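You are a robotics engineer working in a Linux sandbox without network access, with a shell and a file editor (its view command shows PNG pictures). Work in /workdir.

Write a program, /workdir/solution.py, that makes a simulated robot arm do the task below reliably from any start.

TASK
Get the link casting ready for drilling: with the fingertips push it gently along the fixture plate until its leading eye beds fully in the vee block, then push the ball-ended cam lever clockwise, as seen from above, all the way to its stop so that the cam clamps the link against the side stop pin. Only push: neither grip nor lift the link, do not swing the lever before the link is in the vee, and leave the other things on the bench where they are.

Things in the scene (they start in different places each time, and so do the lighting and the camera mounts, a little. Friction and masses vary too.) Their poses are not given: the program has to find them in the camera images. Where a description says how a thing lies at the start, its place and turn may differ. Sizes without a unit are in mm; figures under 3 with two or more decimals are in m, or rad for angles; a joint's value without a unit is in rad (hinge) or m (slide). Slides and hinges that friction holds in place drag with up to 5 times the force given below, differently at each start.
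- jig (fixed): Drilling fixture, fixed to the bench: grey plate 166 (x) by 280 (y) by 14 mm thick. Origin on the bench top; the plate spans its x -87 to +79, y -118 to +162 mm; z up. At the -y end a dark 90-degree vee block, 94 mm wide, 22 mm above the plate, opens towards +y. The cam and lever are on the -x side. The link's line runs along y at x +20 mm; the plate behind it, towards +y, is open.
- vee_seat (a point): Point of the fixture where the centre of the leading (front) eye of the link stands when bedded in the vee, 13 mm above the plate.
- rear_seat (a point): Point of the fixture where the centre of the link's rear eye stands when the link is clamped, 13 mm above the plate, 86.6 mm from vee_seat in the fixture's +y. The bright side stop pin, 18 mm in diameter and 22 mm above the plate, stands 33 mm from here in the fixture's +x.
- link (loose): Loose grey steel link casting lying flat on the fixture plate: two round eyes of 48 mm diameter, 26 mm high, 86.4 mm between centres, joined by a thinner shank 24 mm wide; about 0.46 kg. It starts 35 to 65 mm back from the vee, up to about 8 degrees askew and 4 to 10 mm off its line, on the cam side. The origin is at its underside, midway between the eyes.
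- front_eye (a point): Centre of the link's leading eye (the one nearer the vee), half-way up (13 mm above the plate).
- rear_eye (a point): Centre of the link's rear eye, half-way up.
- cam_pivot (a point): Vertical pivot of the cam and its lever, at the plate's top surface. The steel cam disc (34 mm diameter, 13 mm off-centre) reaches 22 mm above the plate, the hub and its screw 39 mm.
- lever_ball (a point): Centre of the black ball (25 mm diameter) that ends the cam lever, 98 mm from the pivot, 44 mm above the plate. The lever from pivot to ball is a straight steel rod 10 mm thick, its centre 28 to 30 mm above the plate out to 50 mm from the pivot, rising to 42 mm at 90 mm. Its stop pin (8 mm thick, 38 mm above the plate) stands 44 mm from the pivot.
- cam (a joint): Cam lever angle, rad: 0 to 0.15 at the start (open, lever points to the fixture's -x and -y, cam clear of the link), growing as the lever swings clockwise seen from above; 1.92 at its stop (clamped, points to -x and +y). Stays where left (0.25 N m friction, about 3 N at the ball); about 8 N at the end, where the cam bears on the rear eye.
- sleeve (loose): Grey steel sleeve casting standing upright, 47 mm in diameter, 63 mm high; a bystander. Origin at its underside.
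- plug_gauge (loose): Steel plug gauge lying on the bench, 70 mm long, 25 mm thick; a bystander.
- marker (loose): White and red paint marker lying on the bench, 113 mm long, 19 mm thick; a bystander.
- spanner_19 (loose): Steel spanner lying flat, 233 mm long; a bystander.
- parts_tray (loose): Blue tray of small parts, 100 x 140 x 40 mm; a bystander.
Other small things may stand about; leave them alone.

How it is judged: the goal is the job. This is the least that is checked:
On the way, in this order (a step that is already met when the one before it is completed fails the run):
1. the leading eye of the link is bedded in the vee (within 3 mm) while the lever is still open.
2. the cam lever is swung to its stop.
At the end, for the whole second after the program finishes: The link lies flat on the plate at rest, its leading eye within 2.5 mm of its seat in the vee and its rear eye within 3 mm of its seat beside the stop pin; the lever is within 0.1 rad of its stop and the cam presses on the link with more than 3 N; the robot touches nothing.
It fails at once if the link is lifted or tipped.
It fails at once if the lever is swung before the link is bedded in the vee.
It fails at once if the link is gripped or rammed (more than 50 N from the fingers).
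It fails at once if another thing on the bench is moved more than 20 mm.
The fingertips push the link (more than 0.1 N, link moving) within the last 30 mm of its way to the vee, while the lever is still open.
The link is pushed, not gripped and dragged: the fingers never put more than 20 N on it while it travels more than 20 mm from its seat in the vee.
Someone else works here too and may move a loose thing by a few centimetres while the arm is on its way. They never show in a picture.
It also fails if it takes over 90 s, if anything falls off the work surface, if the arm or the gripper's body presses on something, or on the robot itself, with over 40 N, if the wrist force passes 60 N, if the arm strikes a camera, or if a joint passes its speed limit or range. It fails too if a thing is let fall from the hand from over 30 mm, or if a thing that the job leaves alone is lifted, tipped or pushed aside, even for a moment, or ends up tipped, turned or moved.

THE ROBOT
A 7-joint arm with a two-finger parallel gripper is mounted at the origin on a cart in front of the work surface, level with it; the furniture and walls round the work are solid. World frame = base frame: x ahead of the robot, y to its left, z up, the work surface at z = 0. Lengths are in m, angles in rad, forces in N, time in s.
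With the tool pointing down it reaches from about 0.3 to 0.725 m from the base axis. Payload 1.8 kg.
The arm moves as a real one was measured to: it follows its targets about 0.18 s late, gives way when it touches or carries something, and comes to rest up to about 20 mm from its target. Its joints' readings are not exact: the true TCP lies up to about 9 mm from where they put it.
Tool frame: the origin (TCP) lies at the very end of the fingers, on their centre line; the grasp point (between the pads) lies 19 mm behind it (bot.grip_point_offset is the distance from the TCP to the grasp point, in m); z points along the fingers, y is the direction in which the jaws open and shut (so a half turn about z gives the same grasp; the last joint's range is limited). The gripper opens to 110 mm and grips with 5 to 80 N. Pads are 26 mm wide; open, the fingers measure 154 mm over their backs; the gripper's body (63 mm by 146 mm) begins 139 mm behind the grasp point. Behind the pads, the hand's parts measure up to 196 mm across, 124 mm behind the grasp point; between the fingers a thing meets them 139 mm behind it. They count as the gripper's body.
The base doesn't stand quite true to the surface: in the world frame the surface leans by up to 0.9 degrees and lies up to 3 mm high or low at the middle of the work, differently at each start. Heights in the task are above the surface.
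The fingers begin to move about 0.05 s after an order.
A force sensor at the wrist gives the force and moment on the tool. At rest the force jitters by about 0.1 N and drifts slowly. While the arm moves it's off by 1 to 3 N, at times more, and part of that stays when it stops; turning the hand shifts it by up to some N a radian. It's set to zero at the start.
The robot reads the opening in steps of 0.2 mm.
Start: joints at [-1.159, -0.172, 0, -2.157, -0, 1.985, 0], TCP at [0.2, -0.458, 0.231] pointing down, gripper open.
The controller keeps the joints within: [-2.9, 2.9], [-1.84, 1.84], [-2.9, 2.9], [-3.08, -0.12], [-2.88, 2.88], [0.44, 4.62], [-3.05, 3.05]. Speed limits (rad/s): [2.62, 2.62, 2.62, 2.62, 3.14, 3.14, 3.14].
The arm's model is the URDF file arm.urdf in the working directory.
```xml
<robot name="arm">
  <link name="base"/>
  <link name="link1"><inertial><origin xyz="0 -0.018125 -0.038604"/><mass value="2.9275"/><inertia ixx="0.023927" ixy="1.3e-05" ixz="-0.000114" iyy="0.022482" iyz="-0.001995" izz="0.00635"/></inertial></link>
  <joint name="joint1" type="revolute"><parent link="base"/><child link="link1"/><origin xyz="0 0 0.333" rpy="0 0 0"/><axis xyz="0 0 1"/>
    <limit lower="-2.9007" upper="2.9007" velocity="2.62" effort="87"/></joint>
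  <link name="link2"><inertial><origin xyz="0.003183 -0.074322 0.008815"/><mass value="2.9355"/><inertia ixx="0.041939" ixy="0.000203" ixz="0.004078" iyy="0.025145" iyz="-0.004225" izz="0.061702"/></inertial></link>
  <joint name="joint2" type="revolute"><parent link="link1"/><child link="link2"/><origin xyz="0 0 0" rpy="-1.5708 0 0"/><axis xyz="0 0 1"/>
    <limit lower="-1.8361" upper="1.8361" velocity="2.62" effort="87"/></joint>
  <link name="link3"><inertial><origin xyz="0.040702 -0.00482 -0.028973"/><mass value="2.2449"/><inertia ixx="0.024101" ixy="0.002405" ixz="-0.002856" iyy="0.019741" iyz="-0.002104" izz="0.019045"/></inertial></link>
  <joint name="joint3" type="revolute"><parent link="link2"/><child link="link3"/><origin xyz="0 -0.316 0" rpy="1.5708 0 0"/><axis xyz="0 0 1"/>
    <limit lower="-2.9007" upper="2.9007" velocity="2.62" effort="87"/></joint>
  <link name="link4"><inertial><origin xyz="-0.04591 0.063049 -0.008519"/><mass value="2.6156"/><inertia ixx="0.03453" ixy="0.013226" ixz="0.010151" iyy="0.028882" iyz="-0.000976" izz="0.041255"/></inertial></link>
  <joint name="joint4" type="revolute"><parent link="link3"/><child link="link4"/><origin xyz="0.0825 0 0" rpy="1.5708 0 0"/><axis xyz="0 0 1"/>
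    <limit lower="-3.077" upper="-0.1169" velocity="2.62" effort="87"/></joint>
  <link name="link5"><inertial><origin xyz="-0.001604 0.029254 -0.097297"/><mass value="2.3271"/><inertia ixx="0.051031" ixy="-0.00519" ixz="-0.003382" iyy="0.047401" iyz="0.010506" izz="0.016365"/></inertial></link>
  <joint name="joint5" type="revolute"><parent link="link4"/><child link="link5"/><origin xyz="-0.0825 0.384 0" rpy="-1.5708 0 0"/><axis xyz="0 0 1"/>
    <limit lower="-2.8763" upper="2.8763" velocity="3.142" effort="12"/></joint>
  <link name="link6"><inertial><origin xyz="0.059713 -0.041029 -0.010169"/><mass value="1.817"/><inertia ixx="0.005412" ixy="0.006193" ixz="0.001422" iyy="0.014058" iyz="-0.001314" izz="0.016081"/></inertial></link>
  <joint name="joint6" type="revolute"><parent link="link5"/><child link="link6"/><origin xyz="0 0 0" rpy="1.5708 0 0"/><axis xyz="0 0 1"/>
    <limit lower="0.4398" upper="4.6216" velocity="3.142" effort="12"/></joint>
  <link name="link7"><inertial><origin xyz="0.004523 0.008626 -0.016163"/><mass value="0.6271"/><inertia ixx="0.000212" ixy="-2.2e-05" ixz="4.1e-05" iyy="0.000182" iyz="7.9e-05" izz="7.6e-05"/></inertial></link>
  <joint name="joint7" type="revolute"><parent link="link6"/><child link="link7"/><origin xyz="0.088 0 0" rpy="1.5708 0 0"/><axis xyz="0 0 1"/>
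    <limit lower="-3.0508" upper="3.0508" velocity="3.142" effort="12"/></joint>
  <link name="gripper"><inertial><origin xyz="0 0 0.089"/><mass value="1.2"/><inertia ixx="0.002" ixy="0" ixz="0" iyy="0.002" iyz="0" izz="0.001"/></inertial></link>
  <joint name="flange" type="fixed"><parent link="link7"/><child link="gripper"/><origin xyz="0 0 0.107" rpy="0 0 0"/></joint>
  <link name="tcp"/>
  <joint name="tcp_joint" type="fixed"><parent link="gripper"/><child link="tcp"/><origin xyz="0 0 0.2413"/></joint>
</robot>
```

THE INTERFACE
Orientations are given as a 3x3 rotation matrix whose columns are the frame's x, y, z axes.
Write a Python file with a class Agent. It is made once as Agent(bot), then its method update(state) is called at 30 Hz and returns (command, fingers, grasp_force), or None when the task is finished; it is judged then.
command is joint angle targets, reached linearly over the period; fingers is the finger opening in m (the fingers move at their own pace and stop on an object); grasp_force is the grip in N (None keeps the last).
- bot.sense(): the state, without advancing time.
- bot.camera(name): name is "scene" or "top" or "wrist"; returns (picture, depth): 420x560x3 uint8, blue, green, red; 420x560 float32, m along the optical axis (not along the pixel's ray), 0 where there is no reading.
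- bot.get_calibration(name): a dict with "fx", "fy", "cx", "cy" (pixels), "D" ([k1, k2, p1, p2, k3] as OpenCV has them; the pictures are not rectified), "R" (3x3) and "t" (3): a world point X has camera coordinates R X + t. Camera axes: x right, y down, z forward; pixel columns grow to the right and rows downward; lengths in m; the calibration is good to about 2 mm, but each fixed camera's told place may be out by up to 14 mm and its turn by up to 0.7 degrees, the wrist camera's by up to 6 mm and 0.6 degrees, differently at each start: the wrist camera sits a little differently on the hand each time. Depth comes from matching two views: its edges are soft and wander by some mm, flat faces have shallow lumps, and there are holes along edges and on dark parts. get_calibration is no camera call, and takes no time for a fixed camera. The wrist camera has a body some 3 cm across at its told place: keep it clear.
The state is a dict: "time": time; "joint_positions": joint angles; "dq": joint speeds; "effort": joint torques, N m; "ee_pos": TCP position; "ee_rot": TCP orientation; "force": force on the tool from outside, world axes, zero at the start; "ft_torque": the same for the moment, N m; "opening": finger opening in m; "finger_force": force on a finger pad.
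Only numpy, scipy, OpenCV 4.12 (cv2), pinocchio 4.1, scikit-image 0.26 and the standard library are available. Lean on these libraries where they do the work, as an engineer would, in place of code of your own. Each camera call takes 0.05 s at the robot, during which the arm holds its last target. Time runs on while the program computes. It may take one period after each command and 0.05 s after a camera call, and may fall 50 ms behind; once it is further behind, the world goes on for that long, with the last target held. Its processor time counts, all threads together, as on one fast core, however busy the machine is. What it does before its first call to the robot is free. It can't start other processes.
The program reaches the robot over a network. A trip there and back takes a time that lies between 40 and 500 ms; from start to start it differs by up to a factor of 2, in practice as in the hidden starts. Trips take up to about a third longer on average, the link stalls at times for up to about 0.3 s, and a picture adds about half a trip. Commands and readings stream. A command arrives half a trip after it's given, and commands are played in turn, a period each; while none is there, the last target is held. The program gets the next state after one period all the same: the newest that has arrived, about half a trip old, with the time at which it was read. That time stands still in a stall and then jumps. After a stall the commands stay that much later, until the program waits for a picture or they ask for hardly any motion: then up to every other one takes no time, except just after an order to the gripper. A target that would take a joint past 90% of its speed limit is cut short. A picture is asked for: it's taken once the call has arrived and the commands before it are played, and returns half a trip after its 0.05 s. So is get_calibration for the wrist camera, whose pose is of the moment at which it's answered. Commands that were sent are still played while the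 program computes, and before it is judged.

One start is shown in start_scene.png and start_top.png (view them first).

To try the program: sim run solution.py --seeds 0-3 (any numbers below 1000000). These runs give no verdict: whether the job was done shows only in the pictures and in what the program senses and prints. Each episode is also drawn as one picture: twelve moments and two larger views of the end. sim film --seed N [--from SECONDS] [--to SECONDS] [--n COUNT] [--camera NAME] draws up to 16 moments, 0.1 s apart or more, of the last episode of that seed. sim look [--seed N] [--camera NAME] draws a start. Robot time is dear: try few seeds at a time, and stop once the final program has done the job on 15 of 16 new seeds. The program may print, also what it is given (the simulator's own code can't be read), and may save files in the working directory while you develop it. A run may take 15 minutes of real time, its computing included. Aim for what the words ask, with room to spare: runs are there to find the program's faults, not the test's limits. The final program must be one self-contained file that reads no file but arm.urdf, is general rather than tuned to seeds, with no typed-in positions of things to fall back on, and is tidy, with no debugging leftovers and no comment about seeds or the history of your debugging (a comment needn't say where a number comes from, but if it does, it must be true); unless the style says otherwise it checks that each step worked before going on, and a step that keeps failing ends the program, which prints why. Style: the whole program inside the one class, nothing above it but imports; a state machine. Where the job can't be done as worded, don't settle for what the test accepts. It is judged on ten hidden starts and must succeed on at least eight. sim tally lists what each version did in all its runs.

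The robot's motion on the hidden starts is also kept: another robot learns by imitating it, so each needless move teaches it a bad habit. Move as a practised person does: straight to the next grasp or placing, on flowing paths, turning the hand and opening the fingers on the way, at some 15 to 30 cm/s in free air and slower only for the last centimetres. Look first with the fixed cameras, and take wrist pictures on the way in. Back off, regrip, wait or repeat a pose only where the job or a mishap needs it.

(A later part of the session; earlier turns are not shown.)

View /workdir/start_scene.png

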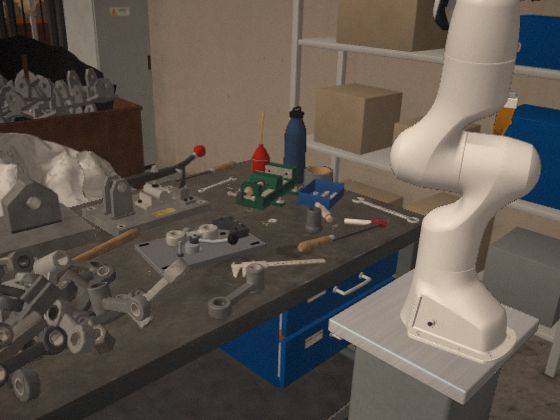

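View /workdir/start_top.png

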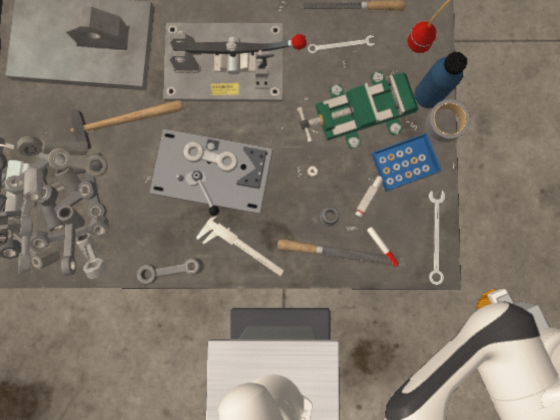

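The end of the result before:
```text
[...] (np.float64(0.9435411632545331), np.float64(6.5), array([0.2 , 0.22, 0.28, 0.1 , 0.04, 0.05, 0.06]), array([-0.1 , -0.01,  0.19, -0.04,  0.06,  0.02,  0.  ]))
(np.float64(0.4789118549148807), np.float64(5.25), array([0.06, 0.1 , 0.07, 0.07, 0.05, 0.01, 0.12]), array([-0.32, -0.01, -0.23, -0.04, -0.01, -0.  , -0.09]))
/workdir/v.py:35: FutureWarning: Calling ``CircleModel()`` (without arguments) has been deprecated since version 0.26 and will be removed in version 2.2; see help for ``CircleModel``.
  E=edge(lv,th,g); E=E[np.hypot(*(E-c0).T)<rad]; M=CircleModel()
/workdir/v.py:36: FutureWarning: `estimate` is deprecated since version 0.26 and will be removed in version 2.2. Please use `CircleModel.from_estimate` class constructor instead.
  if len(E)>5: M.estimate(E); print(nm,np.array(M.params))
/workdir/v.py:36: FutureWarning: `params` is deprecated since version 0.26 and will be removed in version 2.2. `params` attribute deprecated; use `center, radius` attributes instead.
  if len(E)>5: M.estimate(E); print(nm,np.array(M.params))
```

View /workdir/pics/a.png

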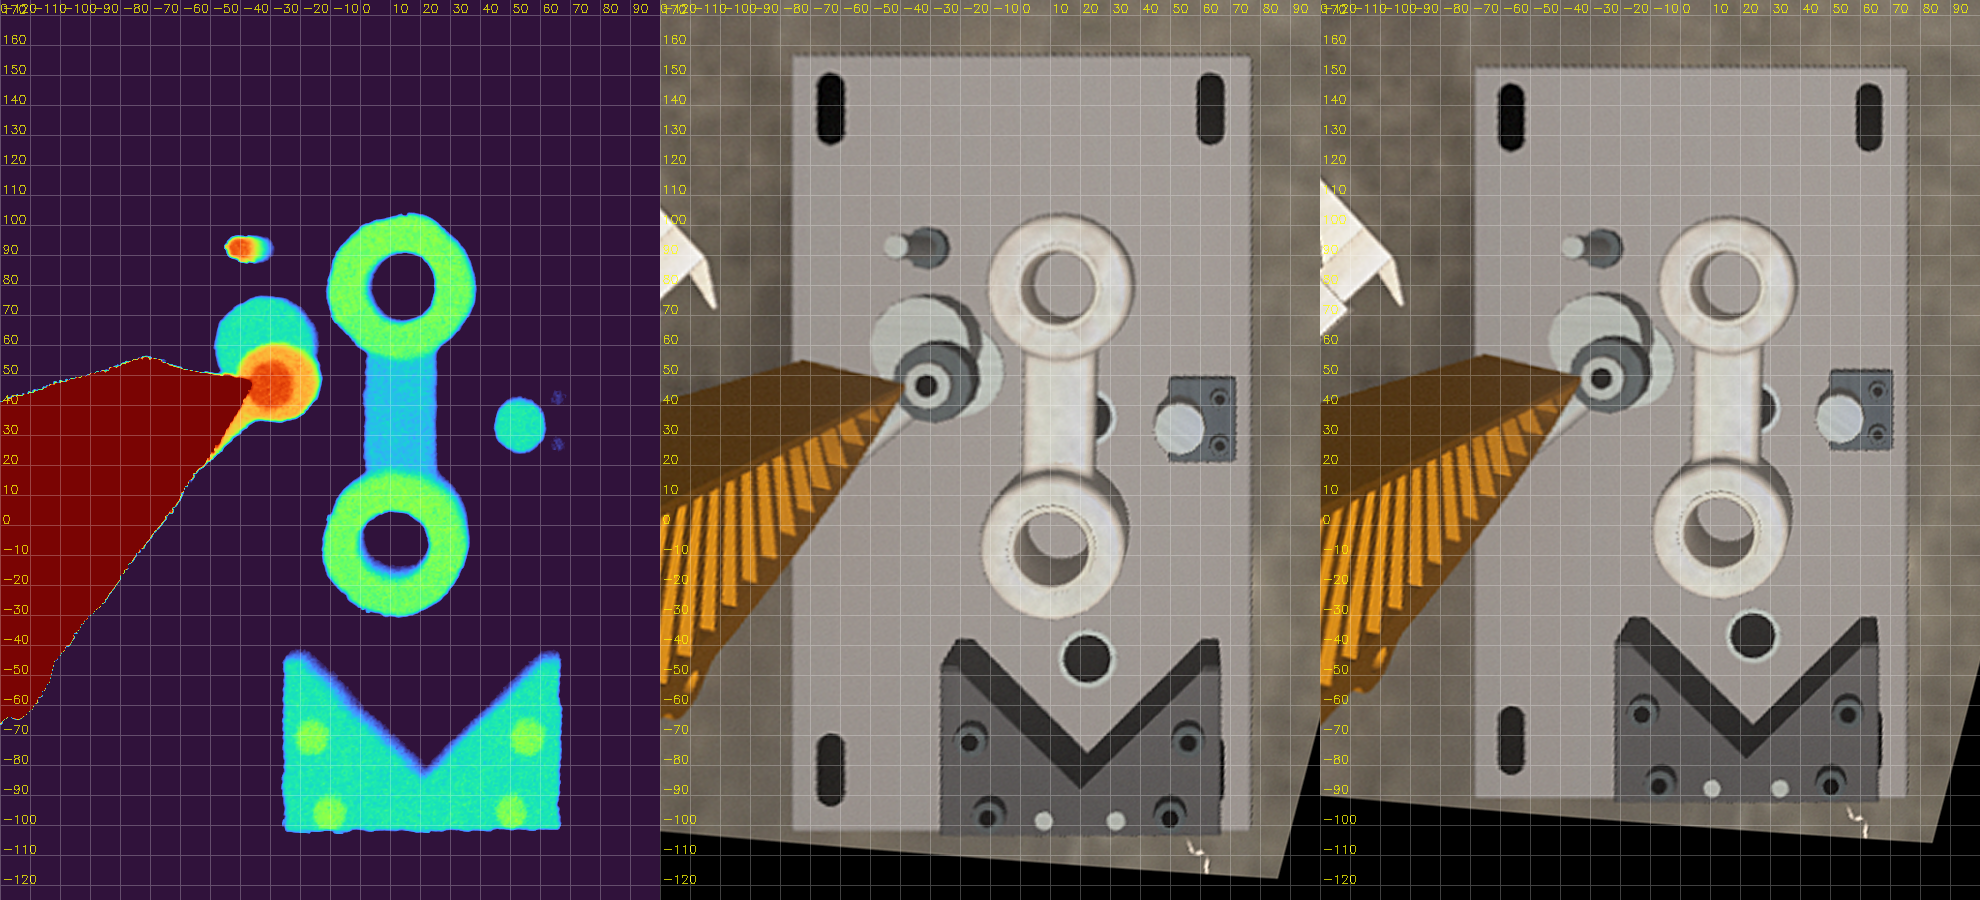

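```bash
cd /workdir; cat > solution.py <<'E'
from collections import deque
from types import SimpleNamespace

import cv2
import numpy as np
import pinocchio as pin
from scipy.ndimage import convolve1d
from scipy.optimize import least_squares


class Agent:
    """Pushes the link into the vee, then pushes the cam lever to its stop.

    A state machine: each state is a method that returns the next state.

        survey -> approach -> sight_link -> reach_link -> push_link -> check_link
               -> reach_lever -> swing_lever -> withdraw -> check_clamp

    A step that fails lifts the hand and goes back to a look; one that keeps failing ends in give_up.
    Both pushes are made with the fingers a little apart, so that the round part nests between
    their edges.  Hand poses are (x, y, z, heading of the tool's x axis) in the fixture's frame,
    with z = 0 on top of the plate.  Units are m, rad, N and s.
    """

    DT = 1 / 30
    MAX_TRIES = 3
    TIME_LIMIT = 80.0

    # Shape of the fixture and the link, in the fixture's frame.
    PLATE = (-0.087, 0.079, -0.118, 0.162)
    PLATE_THICKNESS = 0.014
    VEE_BLOCK = (-0.027, 0.067, -0.103, -0.047)
    VEE_SEAT = np.array([0.020, -0.054])
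    REAR_SEAT = np.array([0.020, 0.0326])
    SIDE_PIN = np.array([0.053, 0.0326])
    STOP_PIN = np.array([-0.0347, 0.0916])
    PIVOT = np.array([-0.026, 0.0485])
    BLOCK_HEIGHT, PIN_RADIUS = 0.022, 0.009
    HUB_HEIGHT, HUB_RADIUS = 0.034, 0.0135
    LEVER_LENGTH, BALL_RADIUS = 0.098, 0.0125
    LEVER_OPEN, LEVER_STOP = np.radians(-136.5), 1.92  # bearing when open; swing to the stop
    EYE_RADIUS, BORE_RADIUS, EYE_HEIGHT, EYE_SPACING = 0.024, 0.012, 0.026, 0.0864

    # How the hand is used.
    PAD_HALF_WIDTH = 0.013
    LINK_GAP, BALL_GAP = 0.020, 0.014       # finger openings
    LINK_Z, BALL_Z = 0.010, 0.030           # fingertip heights for pushing
    CLEAR_Z, VIEW_Z = 0.070, 0.090          # fingertip heights for crossing and for looking
    REAR_LANE = 0.017                       # x at which the rear eye clears both hub and side pin
    HOLD_FORCE = 60.0                       # keeps the fingers from being prised apart
    FAST, BRISK, NEAR = 0.28, 0.18, 0.08    # speeds in free air
    TURN_RATE = 1.2
    WRIST_LIMIT = 2.88                      # furthest planned turn of the last joint
    BUMP_FORCE, SEAT_FORCE, JAM_FORCE, LEVER_FORCE_LIMIT = 8.0, 7.0, 13.0, 38.0

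    # The arm acts as springs and dampers at the flange and at the joints, with dry friction.
    FLANGE_STIFFNESS = np.array([400.0, 400, 400, 15, 15, 15])
    FLANGE_DAMPING = np.array([37.0, 37, 37, 2, 2, 2])
    JOINT_STIFFNESS = np.array([40.0, 30, 50, 25, 35, 25, 10])
    JOINT_DAMPING = np.array([4.0, 6, 5, 5, 3, 2, 1])
    JOINT_FRICTION = np.array([0.7, 1.0, 0.6, 0.95, 0.3, 0.72, 0.42])
    JOINT_BIAS = np.array([-0.2, -2.0, 0.0, 0.9, 0.0, 0.12, 0.0])
    GAIN_P, GAIN_I = 0.4, 1.5

    def __init__(self, bot):
        self.bot = bot
        self.model = pin.buildModelFromUrdf("arm.urdf")
        self.data = self.model.createData()
        self.tcp_id = self.model.getFrameId("tcp")
        self.flange_id = self.model.getFrameId("gripper")

        self.step = self.survey
        self.failures = {}
        self.reason = ""
        self.state = None
        self.trail = deque(maxlen=9)        # recent (time, TCP position)
        self.force = np.zeros(3)
        self.force_zero = np.zeros(3)

        self.path = deque()                 # (q, dq, ddq) still to be sent
        self.sent = deque(maxlen=13)        # recent reference joint angles
        self.integral = np.zeros(7)
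        self.free_integral = np.zeros(7)
        self.push_load = 0.0
        self.fingers = self.LINK_GAP

        self.rays = {}
        self.wrist_mount = None             # camera in the tool frame
        self.fixture = None                 # fixture in the world
        self.front = self.rear = None       # the link's eyes
        self.cam = 0.0
        self.push_direction = None
        self.running_load = []

    def update(self, state):
        self.read(state)
        if state["time"] > self.TIME_LIMIT and not self.reason:
            self.step = self.abort("out of time")
        self.step = self.step()
        if self.step is None:
            return None
        return self.servo(), self.fingers, self.HOLD_FORCE

    # ------------------------------------------------------------------ states

    def survey(self):
        """Find the fixture and the link from above and set off for a close look."""
        if self.wrist_mount is None and not self.calibrate_wrist():
            return self.retry("the fingertips do not show in the wrist picture", self.survey)
        view = self.fixed_view("top")
        if not (self.search_fixture(view) and self.find_link(view)):
            return self.retry("no fixture with a link on it in the top picture", self.survey)
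        self.plan([(self.link_viewpoint(), self.FAST)], blend=0.8)
        return self.approach

    def approach(self):
        return self.sight_link if self.arrived() else self.approach

    def sight_link(self):
        """Measure fixture and link from close by, and go down behind the link."""
        view = self.wrist_view()
        if not (self.locate_fixture(view) and self.find_link(view) and self.find_lever(view)):
            x, y, z, heading = self.hand()
            self.plan([((x, y, z + 0.04, heading), self.BRISK)])
            return self.retry("fixture, link or lever is not in the wrist picture", self.approach)
        if self.cam > 0.4:
            return self.abort("the lever is not open")
        if self.link_seated():
            return self.start_lever()
        heading = self.bearing(self.front - self.rear)
        start = self.behind_eye(self.rear, heading, 0.010)
        self.fingers = self.LINK_GAP
        self.force_zero = self.force.copy()
        self.plan([((*start, 0.045, heading), self.BRISK),
                   ((*start, self.LINK_Z, heading), self.NEAR),
                   *self.link_stroke(heading)])
        return self.reach_link

    def reach_link(self):
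        if self.contact_force()[2] > self.BUMP_FORCE:
            return self.look_again("the fingers came down on something")
        if self.hand()[2] > self.LINK_Z + 0.006 and self.path:
            return self.reach_link
        self.free_integral = self.integral.copy()
        return self.push_link

    def push_link(self):
        """Push until the link stops against the vee."""
        load = self.contact_force()[1]
        if load > self.JAM_FORCE or (self.stalled() and (load > self.SEAT_FORCE or not self.path)):
            self.relax()
            return self.check_link
        return self.push_link

    def check_link(self):
        view = self.wrist_view()
        if not (self.locate_fixture(view) and self.find_link(view) and self.find_lever(view)):
            return self.look_again("lost sight of the link")
        if not self.link_seated():
            return self.look_again("the link is not bedded in the vee")
        return self.start_lever(self.back_off(-1))

    def reach_lever(self):
        _, _, z, _ = self.hand()
        if z > self.CLEAR_Z - 0.02:
            self.fingers = self.BALL_GAP
        if self.fingers != self.BALL_GAP:
            return self.reach_lever
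        if self.contact_force()[2] > self.BUMP_FORCE:
            return self.look_again("the fingers came down on the lever")
        if z > self.BALL_Z + 0.008 and self.path:
            return self.reach_lever
        self.free_integral = self.integral.copy()
        self.running_load = []
        return self.swing_lever

    def swing_lever(self):
        """Follow the ball's arc, leaning into the load, until the lever meets its stop."""
        swing = self.swing_at(self.hand())
        load = -self.contact_force()[:2] @ self.ball_tangent(swing)
        ahead = self.ball_tangent(self.swing_at(self.hand(self.sent[-1])))
        self.push_direction = self.fixture.rotation[:, :2] @ ahead
        self.push_load += 0.25 * (0.8 * max(load, 0.0) - self.push_load)
        if swing < 1.2 or not self.running_load:
            self.running_load.append(load)
        rise = load - np.median(self.running_load[-15:])
        at_stop = self.stalled() and swing > self.LEVER_STOP - 0.1 and rise > 10.0
        if at_stop or load > self.LEVER_FORCE_LIMIT or (self.stalled() and not self.path):
            self.relax()
            back = self.back_off(+1)
            x, y, _, heading = back[-1][0]
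            self.plan([*back, ((x, y, self.VIEW_Z + 0.02, heading), self.BRISK)])
            return self.withdraw
        return self.swing_lever

    def withdraw(self):
        return self.check_clamp if self.arrived() else self.withdraw

    def check_clamp(self):
        view = self.wrist_view()
        if not (self.locate_fixture(view) and self.find_link(view) and self.find_lever(view)):
            return self.retry("cannot see whether the link is clamped", self.check_clamp)
        if self.cam < self.LEVER_STOP - 0.07:
            self.start_lever()
            return self.retry("the lever is short of its stop", self.reach_lever)
        if np.linalg.norm(self.rear - self.REAR_SEAT) > 0.003:
            return self.abort("the lever is at its stop but the rear eye is not in its seat")
        print("Done: the link is in the vee and clamped.")
        return None

    def give_up(self):
        if self.path:
            return self.give_up
        print(f"Gave up: {self.reason}.")
        return None

    # ------------------------------------------------------------- transitions

    def retry(self, reason, step):
        self.failures[reason] = self.failures.get(reason, 0) + 1
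        if self.failures[reason] >= self.MAX_TRIES:
            return self.abort(reason)
        print(f"Trying again: {reason}.")
        return step

    def abort(self, reason):
        self.reason = reason
        if self.fixture is not None:
            self.relax()
            self.plan(self.lift_clear())
        return self.give_up

    def look_again(self, reason):
        self.relax()
        self.plan([*self.lift_clear(), (self.link_viewpoint(), self.BRISK)])
        return self.retry(reason, self.approach)

    def start_lever(self, lead_in=()):
        """Plan over the cam, down behind the ball and round to just past the stop."""
        x, y, z, heading = lead_in[-1][0] if lead_in else self.hand()
        start = self.behind_ball(self.cam - 0.11)
        swings = np.arange(self.cam, self.LEVER_STOP + 0.14, 0.02)
        speeds = np.interp(swings, [self.LEVER_STOP - 0.4, self.LEVER_STOP - 0.1], [0.09, 0.025])
        self.force_zero = self.force.copy()
        self.plan([*lead_in,
                   ((x, y, max(z, self.CLEAR_Z), heading), self.BRISK),
                   ((*start[:2], self.CLEAR_Z, start[3]), self.BRISK),
                   (start, self.NEAR),
                   *((self.behind_ball(s), v) for s, v in zip(swings, speeds))])
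        return self.reach_lever

    # -------------------------------------------------------- geometry of the job

    @staticmethod
    def unit(angle):
        return np.array([np.cos(angle), np.sin(angle)])

    @staticmethod
    def bearing(vector):
        return np.arctan2(vector[1], vector[0])

    def standoff(self, radius, gap):
        """Distance from the TCP to the centre of a round part nested between the fingers."""
        return self.PAD_HALF_WIDTH + np.sqrt(radius ** 2 - (gap / 2) ** 2)

    def behind_eye(self, eye, heading, clearance=0.0):
        return eye - (self.standoff(self.EYE_RADIUS, self.LINK_GAP) + clearance) * self.unit(heading)

    def link_viewpoint(self):
        return (*self.behind_eye(self.rear, -np.pi / 2), self.VIEW_Z, -np.pi / 2)

    def link_stroke(self, heading):
        """Steer the rear eye into its lane while the link straightens, then press on into the vee."""
        goal = np.array([self.REAR_LANE, self.REAR_SEAT[1]])
        straight = self.bearing(self.VEE_SEAT - goal)
        along = self.unit(straight)
        legs = [(self.rear, heading, 0.04), (goal - 0.008 * along, straight, 0.04),
                (goal + 0.025 * along, straight, 0.018)]
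        if legs[1][0][1] > self.rear[1]:
            del legs[1]
        return [((*self.behind_eye(eye, h), self.LINK_Z, h), speed) for eye, h, speed in legs]

    def link_seated(self):
        return np.linalg.norm(self.front - self.VEE_SEAT) < 0.0025

    def ball_tangent(self, swing):
        return self.unit(self.LEVER_OPEN - swing - np.pi / 2)

    def behind_ball(self, swing):
        """Hand pose that nests the ball; the hand turns with the lever as far as the wrist allows."""
        ball = self.PIVOT + self.LEVER_LENGTH * self.unit(self.LEVER_OPEN - swing)
        azimuth = self.bearing(self.fixture.act(np.r_[ball, 0.0]))
        limit = azimuth - self.bearing(self.fixture.rotation[:, 0]) - self.WRIST_LIMIT
        heading = max(self.LEVER_OPEN - swing + np.pi / 2, limit)
        xy = ball + self.standoff(self.BALL_RADIUS, self.BALL_GAP) * self.unit(heading)
        return (*xy, self.BALL_Z, heading)

    def swing_of(self, arm):
        """Lever angle at which the lever points along `arm` (x and y from the pivot)."""
        return (self.LEVER_OPEN - self.bearing(arm) + 2.0) % (2 * np.pi) - 2.0

    def swing_at(self, hand):
        ball = hand[:2] - self.standoff(self.BALL_RADIUS, self.BALL_GAP) * self.unit(hand[3])
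        return self.swing_of(ball - self.PIVOT)

    def back_off(self, sign):
        """Part from the thing just pushed, along the tool's x, so that rising cannot drag it up."""
        x, y, z, heading = self.hand()
        xy = np.array([x, y]) + sign * 0.012 * self.unit(heading)
        return [((*xy, z + 0.002, heading), 0.05)]

    def lift_clear(self):
        x, y, z, heading = self.hand()
        legs = [] if z > self.CLEAR_Z else self.back_off(-1 if self.fingers == self.LINK_GAP else +1)
        x, y = legs[-1][0][:2] if legs else (x, y)
        return [*legs, ((x, y, max(z, self.VIEW_Z), heading), self.BRISK)]

    # ------------------------------------------------------------------ sensing

    def read(self, state):
        self.state = state
        self.force += 0.5 * (state["force"] - self.force)
        if not self.trail or state["time"] > self.trail[-1][0]:
            self.trail.append((state["time"], state["ee_pos"]))
        if not self.sent:
            self.sent.append(np.array(state["joint_positions"]))

    def contact_force(self):
        return self.fixture.rotation.T @ (self.force - self.force_zero)

    def speed(self, span):
        (t0, p0), (t1, p1) = self.trail[-min(span, len(self.trail))], self.trail[-1]
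        return np.linalg.norm(p1 - p0) / max(t1 - t0, self.DT)

    def stalled(self):
        return self.speed(8) < 0.004

    def arrived(self):
        return not self.path and self.speed(3) < 0.03

    def tcp_pose(self, q):
        pin.framesForwardKinematics(self.model, self.data, q)
        return self.data.oMf[self.tcp_id].copy()

    def hand(self, q=None):
        pose = self.fixture.actInv(self.tcp_pose(self.state["joint_positions"] if q is None else q))
        heading = (self.bearing(pose.rotation[:, 0]) + 1.5 * np.pi) % (2 * np.pi) - 1.5 * np.pi
        return np.r_[pose.translation, heading]

    # ------------------------------------------------------------------- motion

    def solve_ik(self, hand, q):
        c, s = self.unit(hand[3])
        goal = self.fixture * pin.SE3(np.array([[c, s, 0], [s, -c, 0], [0, 0, -1.0]]), hand[:3])
        q = q.copy()
        free = [0, 1, 3, 4, 5, 6]  # the third joint stays put, which keeps the elbow up
        for _ in range(3):
            pose = self.tcp_pose(q)
            error = np.r_[goal.translation - pose.translation, pin.log3(goal.rotation @ pose.rotation.T)]
            jac = self.jacobian(q, self.tcp_id)[:, free]
            q[free] += np.linalg.solve(jac.T @ jac + 1e-5 * np.eye(6), jac.T @ error)
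        return q

    def jacobian(self, q, frame):
        return pin.computeFrameJacobian(self.model, self.data, q, frame, pin.LOCAL_WORLD_ALIGNED)

    def plan(self, legs, blend=0.4):
        """Turn (hand pose, speed) legs into a joint path whose corners are rounded over `blend` s."""
        joints = [self.sent[-1]]
        poses, times = [self.hand(joints[0])], [0.0]
        for pose, speed in legs:
            move = np.array(pose) - poses[-1]
            times.append(times[-1] + max(np.linalg.norm(move[:3]) / speed, abs(move[3]) / self.TURN_RATE, 1e-3))
            poses.append(np.array(pose))
        ticks = np.arange(self.DT, times[-1] + self.DT, self.DT)
        for hand in np.stack([np.interp(ticks, times, column) for column in np.transpose(poses)], 1):
            joints.append(self.solve_ik(hand, joints[-1]))
        half = round(blend / self.DT / 2)
        window = np.hanning(2 * half + 3)[1:-1]
        joints = np.pad(joints, ((half, half), (0, 0)), mode="edge")
        joints = convolve1d(joints, window / window.sum(), axis=0, mode="nearest")
        velocity = np.gradient(joints, self.DT, axis=0)
        self.path = deque(zip(joints, velocity, np.gradient(velocity, self.DT, axis=0)))

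    def relax(self):
        """Stop where the arm is and stop pressing."""
        q = np.array(self.state["joint_positions"])
        q[2] = self.sent[-1][2]
        q = self.solve_ik(self.hand(), q)
        self.path.clear()
        self.sent.clear()
        self.sent.append(q)
        self.integral = self.free_integral.copy()
        self.push_load = 0.0

    def servo(self):
        """Joint targets that make the arm's springs give the torque the path needs."""
        q, dq, ddq = self.path.popleft() if self.path else (self.sent[-1], np.zeros(7), np.zeros(7))
        self.sent.append(q)
        # The delay varies, so the reading is compared with the nearest of the recent references.
        errors = np.array(self.sent)[:-4 if len(self.sent) > 4 else 1] - self.state["joint_positions"]
        tcp_jac = self.jacobian(q, self.tcp_id)[:3]
        error = errors[np.argmin(np.linalg.norm(errors @ tcp_jac.T, axis=1))].clip(-0.05, 0.05)

        jac = self.jacobian(q, self.flange_id)
        stiffness = jac.T * self.FLANGE_STIFFNESS @ jac + np.diag(self.JOINT_STIFFNESS)
        damping = jac.T * self.FLANGE_DAMPING @ jac + np.diag(self.JOINT_DAMPING)
        self.integral = (self.integral + self.GAIN_I * self.DT * error).clip(-0.08, 0.08)
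        torque = (damping @ dq + pin.crba(self.model, self.data, q) @ ddq + self.JOINT_BIAS
                  + self.JOINT_FRICTION * np.tanh((dq + 2.0 * error) / 0.02))
        if self.push_load:
            torque += tcp_jac.T @ (self.push_load * self.push_direction)
        target = q + np.linalg.solve(stiffness, torque) + self.GAIN_P * error + self.integral
        return target.clip(self.model.lowerPositionLimit + 0.03, self.model.upperPositionLimit - 0.03)

    # ------------------------------------------------------------------ cameras

    def learn_camera(self, name):
        """Store the camera's pixel rays and return its told pose in the world."""
        cal = self.bot.get_calibration(name)
        matrix = np.array([[cal["fx"], 0, cal["cx"]], [0, cal["fy"], cal["cy"]], [0, 0, 1]])
        x, y = cv2.initInverseRectificationMap(matrix, np.array(cal["D"]), None, np.eye(3), (560, 420), cv2.CV_32FC1)
        self.rays[name] = np.dstack([x, y, np.ones_like(x)])
        return pin.SE3(np.array(cal["R"]), np.array(cal["t"])).inverse()

    @staticmethod
    def finger_mask(picture):
        return cv2.inRange(cv2.cvtColor(picture, cv2.COLOR_BGR2HSV), (10, 170, 35), (32, 255, 255))

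    def calibrate_wrist(self):
        """Correct the wrist camera's told place with the corners of the two open fingertips."""
        mount = self.tcp_pose(self.state["joint_positions"]).actInv(self.learn_camera("wrist"))
        picture, depth = self.bot.camera("wrist")
        _, labels = cv2.connectedComponents(self.finger_mask(picture))
        near = np.bincount(labels[(depth > 0) & (depth < 0.2)], minlength=3)[1:]
        if np.sort(near)[-2] < 1000:
            return False
        fingers = [np.argwhere(labels == label + 1) for label in np.argsort(near)[-2:]]
        fingers.sort(key=lambda pixels: pixels[:, 1].mean())
        corners = []
        for pixels, inward in zip(fingers, (1, -1)):
            row = pixels[0, 0]
            column = inward * np.max(inward * pixels[pixels[:, 0] < row + 4, 1])
            corners.append(mount.rotation @ self.rays["wrist"][row, column])
        corners = np.array([ray / ray[2] for ray in corners])
        distance = self.state["opening"] / np.linalg.norm(corners[0] - corners[1])
        place = np.array([self.PAD_HALF_WIDTH, 0, 0]) - distance * corners.mean(0)
        if np.linalg.norm(place - mount.translation) > 0.015:
            return False
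        self.wrist_mount = pin.SE3(mount.rotation, place)
        return True

    def make_view(self, name, pose, depth):
        depth = np.where(depth > 0, depth, np.nan).astype(np.float32)
        return SimpleNamespace(pose=pose, rays=self.rays[name], cloud=self.rays[name] * depth[..., None])

    def fixed_view(self, name):
        return self.make_view(name, self.learn_camera(name), self.bot.camera(name)[1])

    def wrist_view(self):
        picture, depth = self.bot.camera("wrist")
        self.read(self.bot.sense())
        q = self.state["joint_positions"] - 0.06 * self.state["dq"]  # the picture is a little older
        fingers = cv2.dilate(self.finger_mask(picture), np.ones((11, 11), np.uint8)) > 0
        depth = np.where(fingers | (depth < 0.15), 0, depth)
        return self.make_view("wrist", self.tcp_pose(q) * self.wrist_mount, depth)

    @staticmethod
    def cloud_in(view, frame):
        return cv2.transform(view.cloud, frame.actInv(view.pose).homogeneous[:3])

    # --------------------------------- outlines, as signed distances (negative inside)

    @staticmethod
    def box(xy, bounds):
        x0, x1, y0, y1 = bounds
        x, y = xy[..., 0], xy[..., 1]
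        return np.maximum(np.maximum(x0 - x, x - x1), np.maximum(y0 - y, y - y1))

    @staticmethod
    def disc(xy, centre, radius):
        return np.hypot(xy[..., 0] - centre[0], xy[..., 1] - centre[1]) - radius

    def plate_outline(self, xy):
        return self.box(xy, self.PLATE)

    def block_outline(self, xy):
        notch = (xy[..., 1] - self.VEE_SEAT[1] - abs(xy[..., 0] - self.VEE_SEAT[0])) / np.sqrt(2) + self.EYE_RADIUS
        vee = np.maximum(self.box(xy, self.VEE_BLOCK), notch)
        return np.minimum(vee, self.disc(xy, self.SIDE_PIN, self.PIN_RADIUS))

    def hub_outline(self, xy):
        return self.disc(xy, self.PIVOT, self.HUB_RADIUS)

    def eyes_outline(self, xy):
        radius = np.hypot(xy[..., 0], abs(xy[..., 1]) - self.EYE_SPACING / 2)
        return np.maximum(radius - self.EYE_RADIUS, self.BORE_RADIUS - radius)

    def fixture_template(self, xy):
        plate = self.plate_outline(xy)
        raised = np.minimum(self.block_outline(xy), self.hub_outline(xy))
        loose = self.box(xy, (-0.1, 0.04, -0.04, 0.13)) < 0  # where link and lever may be
        return np.dstack([np.select([plate < -0.015, plate < 0, plate < 0.015], [0.2, 1, -1]),
                          np.select([raised < 0, (plate < 0) & ~loose], [2, -0.5])])

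    def link_template(self, xy):
        eyes = self.eyes_outline(xy)
        shank = self.box(xy, (-0.012, 0.012, -0.02, 0.02))
        edge = np.minimum(eyes, shank)
        bore = np.hypot(xy[..., 0], abs(xy[..., 1]) - self.EYE_SPACING / 2) < self.BORE_RADIUS
        return np.select([edge < 0, bore, edge < 0.006], [1, -2, -1])[..., None]

    # --------------------------------------------------------------- perception

    @staticmethod
    def to_local(xy, pose):
        c, s = np.cos(pose[2]), np.sin(pose[2])
        return (xy - pose[:2]) @ np.array([[c, -s], [s, c]])

    @staticmethod
    def planar(pose):
        return pin.SE3(pin.exp3(np.array([0, 0, pose[2]])), np.array([pose[0], pose[1], 0]))

    @staticmethod
    def fit_plane(points):
        """Frame on the level that most of the points lie on, or None if there are too few."""
        if len(points) < 500:
            return None
        counts, edges = np.histogram(points[:, 2], np.arange(-0.05, 0.05, 0.004))
        design = np.c_[points[:, :2], np.ones(len(points))]
        plane = np.array([0, 0, edges[np.argmax(counts)] + 0.002])
        for tolerance in (0.007, 0.006, 0.005, 0.004, 0.003):
            near = abs(points[:, 2] - design @ plane) < tolerance
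            plane = np.linalg.lstsq(design[near], points[near, 2], rcond=None)[0]
        return pin.SE3(pin.exp3(np.array([plane[1], -plane[0], 0])), np.array([0, 0, plane[2]]))

    def match(self, cloud, levels, template, size, bounds, yaws, cell):
        """Planar pose within `bounds` at which the template best fits the above/below maps of
        the given height levels, and that fit as a share of a perfect one."""
        half = round(size / cell)
        corner = np.array(bounds[::2]) - half * cell
        nx, ny = np.round(np.diff(bounds)[::2] / cell).astype(int) + 2 * half + 1
        points = cloud[np.isfinite(cloud[..., 2])]
        i, j = np.round((points[:, :2] - corner) / cell).astype(int).T
        inside = (i >= 0) & (i < nx) & (j >= 0) & (j < ny)
        index, heights = (j * nx + i)[inside], points[inside, 2]
        count = np.maximum(np.bincount(index, minlength=nx * ny), 1)
        maps = np.stack([np.bincount(index, np.sign(heights - level), nx * ny) / count for level in levels], 1)
        maps = maps.reshape(ny, nx, -1).astype(np.float32)
        grid = np.dstack(np.meshgrid(*[np.arange(-half, half + 1) * cell] * 2))
        best = (-np.inf, None)
        for yaw in yaws:
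            shape = template(self.to_local(grid, np.array([0, 0, yaw]))).astype(np.float32)
            _, score, _, at = cv2.minMaxLoc(cv2.matchTemplate(maps, shape / abs(shape).sum(), cv2.TM_CCORR))
            if score > best[0]:
                best = (score, np.r_[np.array(bounds[::2]) + np.array(at) * cell, yaw])
        return best

    def fit_outlines(self, view, frame, pose, faces):
        """Refine a planar pose on the rims of flat tops, given as (height, drop, outline)."""
        camera = frame.actInv(view.pose)
        height = self.cloud_in(view, frame)[..., 2]
        rims = []
        for level, drop, outline in faces:
            beside_lower = cv2.dilate((height < level - drop).astype(np.uint8), np.ones((3, 3), np.uint8)) > 0
            rays = view.rays[(height > level - drop) & beside_lower] @ camera.rotation.T
            rims.append(camera.translation[:2] + rays[:, :2] * (level - camera.translation[2]) / rays[:, 2:])

        def misfit(p):
            return np.concatenate([face[2](self.to_local(rim, p)) for face, rim in zip(faces, rims)]) + 0.0005

        for gate in (0.007, 0.003):
            rims = [rim[abs(face[2](self.to_local(rim, pose))) < gate] for face, rim in zip(faces, rims)]
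            if sum(map(len, rims)) < 60:
                return None
            pose = least_squares(misfit, pose, loss="soft_l1", f_scale=0.001, x_scale=[1, 1, 15],
                                 ftol=1e-4, gtol=None).x
        return pose

    def search_fixture(self, view):
        """Find the fixture anywhere within the arm's reach."""
        reach = (0.3, 0.75, -0.5, 0.5)
        cloud = self.cloud_in(view, pin.SE3.Identity())[::2, ::2]
        bench = self.fit_plane(cloud[self.box(cloud, reach) < 0])
        if bench is None:
            return False
        level = bench * pin.SE3(np.eye(3), np.array([0, 0, self.PLATE_THICKNESS]))
        score, pose = self.match(self.cloud_in(view, level), (-0.007, 0.011), self.fixture_template,
                                 0.2, reach, np.radians(np.arange(-45, 46, 3)), 0.005)
        if score < 0.5:
            return False
        self.fixture = level * self.planar(pose)
        return True

    def locate_fixture(self, view):
        """Measure the fixture afresh, near where it is believed to be."""
        cloud = self.cloud_in(view, self.fixture)[::2, ::2]
        plate = self.fit_plane(cloud[self.plate_outline(cloud) < -0.015])
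        if plate is None:
            return False
        level = self.fixture * plate
        score, pose = self.match(self.cloud_in(view, level)[::2, ::2], (-0.007, 0.011), self.fixture_template,
                                 0.19, (-0.048, 0.048, -0.048, 0.048), np.radians(np.arange(-4, 5, 2)), 0.003)
        if score < 0.15:
            return False
        pose = self.fit_outlines(view, level, pose, [(0.0, 0.007, self.plate_outline),
                                                     (self.BLOCK_HEIGHT, 0.004, self.block_outline),
                                                     (self.HUB_HEIGHT, 0.004, self.hub_outline)])
        if pose is None:
            return False
        self.fixture = level * self.planar(pose)
        return True

    def find_link(self, view):
        score, pose = self.match(self.cloud_in(view, self.fixture), (0.013,), self.link_template,
                                 0.076, (-0.03, 0.07, -0.03, 0.12), np.radians(np.arange(-32, 33, 4)), 0.0025)
        if score < 0.3:
            return False
        pose = self.fit_outlines(view, self.fixture, pose, [(self.EYE_HEIGHT, 0.004, self.eyes_outline)])
        if pose is None:
            return False
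        half = self.EYE_SPACING / 2 * self.unit(pose[2] + np.pi / 2)
        self.front, self.rear = pose[:2] - half, pose[:2] + half
        return True

    def find_lever(self, view):
        """Read the lever's angle off the ridge of its rod."""
        cloud = self.cloud_in(view, self.fixture)
        points = cloud[cloud[..., 2] > 0.03]
        radius = self.disc(points, self.PIVOT, 0)
        ridge = np.interp(radius, [0.05, 0.09], [0.034, 0.047])
        on_rod = ((radius > 0.02) & (radius < 0.08) & (abs(points[:, 2] - ridge) < 0.003)
                  & (self.disc(points, self.STOP_PIN, 0.007) > 0))
        if on_rod.sum() < 30:
            return False
        self.cam = float(np.median(self.swing_of((points[on_rod, :2] - self.PIVOT).T)))
        return True
E
cat > t_perc.py <<'E'
import pickle,time,glob,numpy as np
from solution import Agent
np.set_printoptions(suppress=True,linewidth=200,precision=1)
class Bot:
    def camera(s,n): return s.d[n][:2]
    def get_calibration(s,n): return s.d[n][2]
    def sense(s): return s.st
class A(Agent):
    def match(s,*a):
        r=super().match(*a); print('   score %.2f'%r[0],end=''); return r
def show(a,ok,t): print('\n  ',ok,a.fixture.translation*1e3,round(np.degrees(a.bearing(a.fixture.rotation[:,0])),2),a.front*1e3,a.rear*1e3,round(a.cam,3),'t %.3f'%(time.process_time()-t))
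if __name__=='__main__':
  for f in sorted(glob.glob('data/p*.pkl')):
    b=Bot(); b.d=pickle.load(open(f,'rb')); b.st=b.d['st']; a=A(b); a.read(b.st); t=time.process_time()
    print(f,a.calibrate_wrist(),a.wrist_mount.translation*1e3); v=a.fixed_view('top'); show(a,(a.search_fixture(v),a.find_link(v)),t)
  for k in (0,1):
    log,pics=pickle.load(open(f'data/f{k}.pkl','rb')); b=Bot(); b.st=pics[0][1]; b.d={p[0]:p[2:] for p in pics[:2]}; a=A(b); a.read(b.st)
    print(a.calibrate_wrist(),a.wrist_mount.translation*1e3); t=time.process_time(); v=a.fixed_view('top'); show(a,(a.search_fixture(v),a.find_link(v)),t)
    for p in pics[2:]:
        if p[0]=='wrist':
            b.st=p[1]; b.d['wrist']=p[2:]; t=time.process_time(); v=a.wrist_view(); show(a,(a.locate_fixture(v),a.find_link(v),a.find_lever(v)),t)
E
OMP_NUM_THREADS=1 python t_perc.py
```

```text
data/p0.pkl True [  71.9    1.7 -217.6]
   score 0.84   score 0.58
   (True, True) [595.  174.9  23.3] 15.0 [21.  -1.4] [20.8 85. ] 0.0 t 1.236
data/p1.pkl True [  72.8    1.7 -219.8]
   score 0.84   score 0.56
   (True, True) [569.9 114.8  25. ] -12.0 [14.6  3.6] [14.8 90. ] 0.0 t 1.128
data/p2.pkl True [  68.5    3.1 -217.1]
   score 0.84   score 0.52
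   (True, True) [589.8 110.1  18.5] 3.0 [ 6.2 -7.9] [18.2 77.6] 0.0 t 1.138
data/p3.pkl True [  71.     7.1 -219. ]
   score 0.86   score 0.55
   (True, True) [575.1 119.9   7.9] 12.0 [ 12.6 -11. ] [ 4.7 75. ] 0.0 t 1.137
data/p4.pkl True [  67.1    2.9 -223.4]
   score 0.83   score 0.58
   (True, True) [585.1  45.    5. ] -12.0 [ 6.6 -6.1] [10.9 80.1] 0.0 t 1.144
data/p5.pkl True [  69.3    4.5 -218.1]
   score 0.84   score 0.55
   (True, True) [574.7 159.8  16.3] -9.01 [12.9  2.3] [ 4.1 88.3] 0.0 t 1.251
data/p6.pkl True [  69.1    1.4 -214.7]
   score 0.86   score 0.54
   (True, True) [575.1  70.1  20.1] -3.0 [14.8 -2.4] [22.5 83.6] 0.0 t 1.153
data/p7.pkl True [  64.     1.4 -220.5]
   score 0.83   score 0.49
   (True, True) [595.  119.8   5. ] -6.0 [ 5.5 -7.8] [11.4 78.4] 0.0 t 1.149
True [  71.     7.1 -219. ]
   score 0.86   score 0.55
   (True, True) [575.1 119.9   7.9] 12.0 [ 12.6 -11. ] [ 4.7 75. ] 0.0 t 0.904
   score 0.47   score 0.73
   (True, True, True) [589.9  92.1  17.3] 12.66 [10.9 -6.3] [12.5 80.1] 0.066 t 0.235
   score 0.37   score 0.38
   (True, True, False) [590.4  94.   17.9] 12.8 [32.7 -4.1] [12.7 80. ] 0.066 t 0.242
   score 0.41   score 0.68
   (True, True, True) [589.5  93.2  17.1] 12.54 [11.4 -6.5] [12.9 79.9] 0.06 t 0.227
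   score 0.80   score 0.72
   (True, True, False) [589.4  94.2  16.6] 12.94 [11.6 -6.7] [13.7 79.7] 0.06 t 0.255
True [  71.9    1.7 -217.6]
   score 0.84   score 0.58
   (True, True) [595.  174.9  23.3] 15.0 [21.  -1.4] [20.8 85. ] 0.0 t 0.876
   score 0.56   score 0.69
   (True, True, True) [591.9 167.4  21.2] 14.11 [17.8  0.7] [13. 87.] 0.031 t 0.224
   score 0.37   score 0.77
   (True, True, True) [591.9 168.5  21.9] 14.1 [18.1  1.4] [13.3 87.7] 0.034 t 0.216
   score 0.46   score 0.49
   (True, True, True) [591.2 168.7  21. ] 14.11 [17.9  0.9] [31.9 86.1] 0.019 t 0.226
   score 0.78   score 0.75
   (True, True, True) [590.3 169.6  20.3] 14.3 [18.6  0.5] [14.6 86.8] 0.016 t 0.221
```

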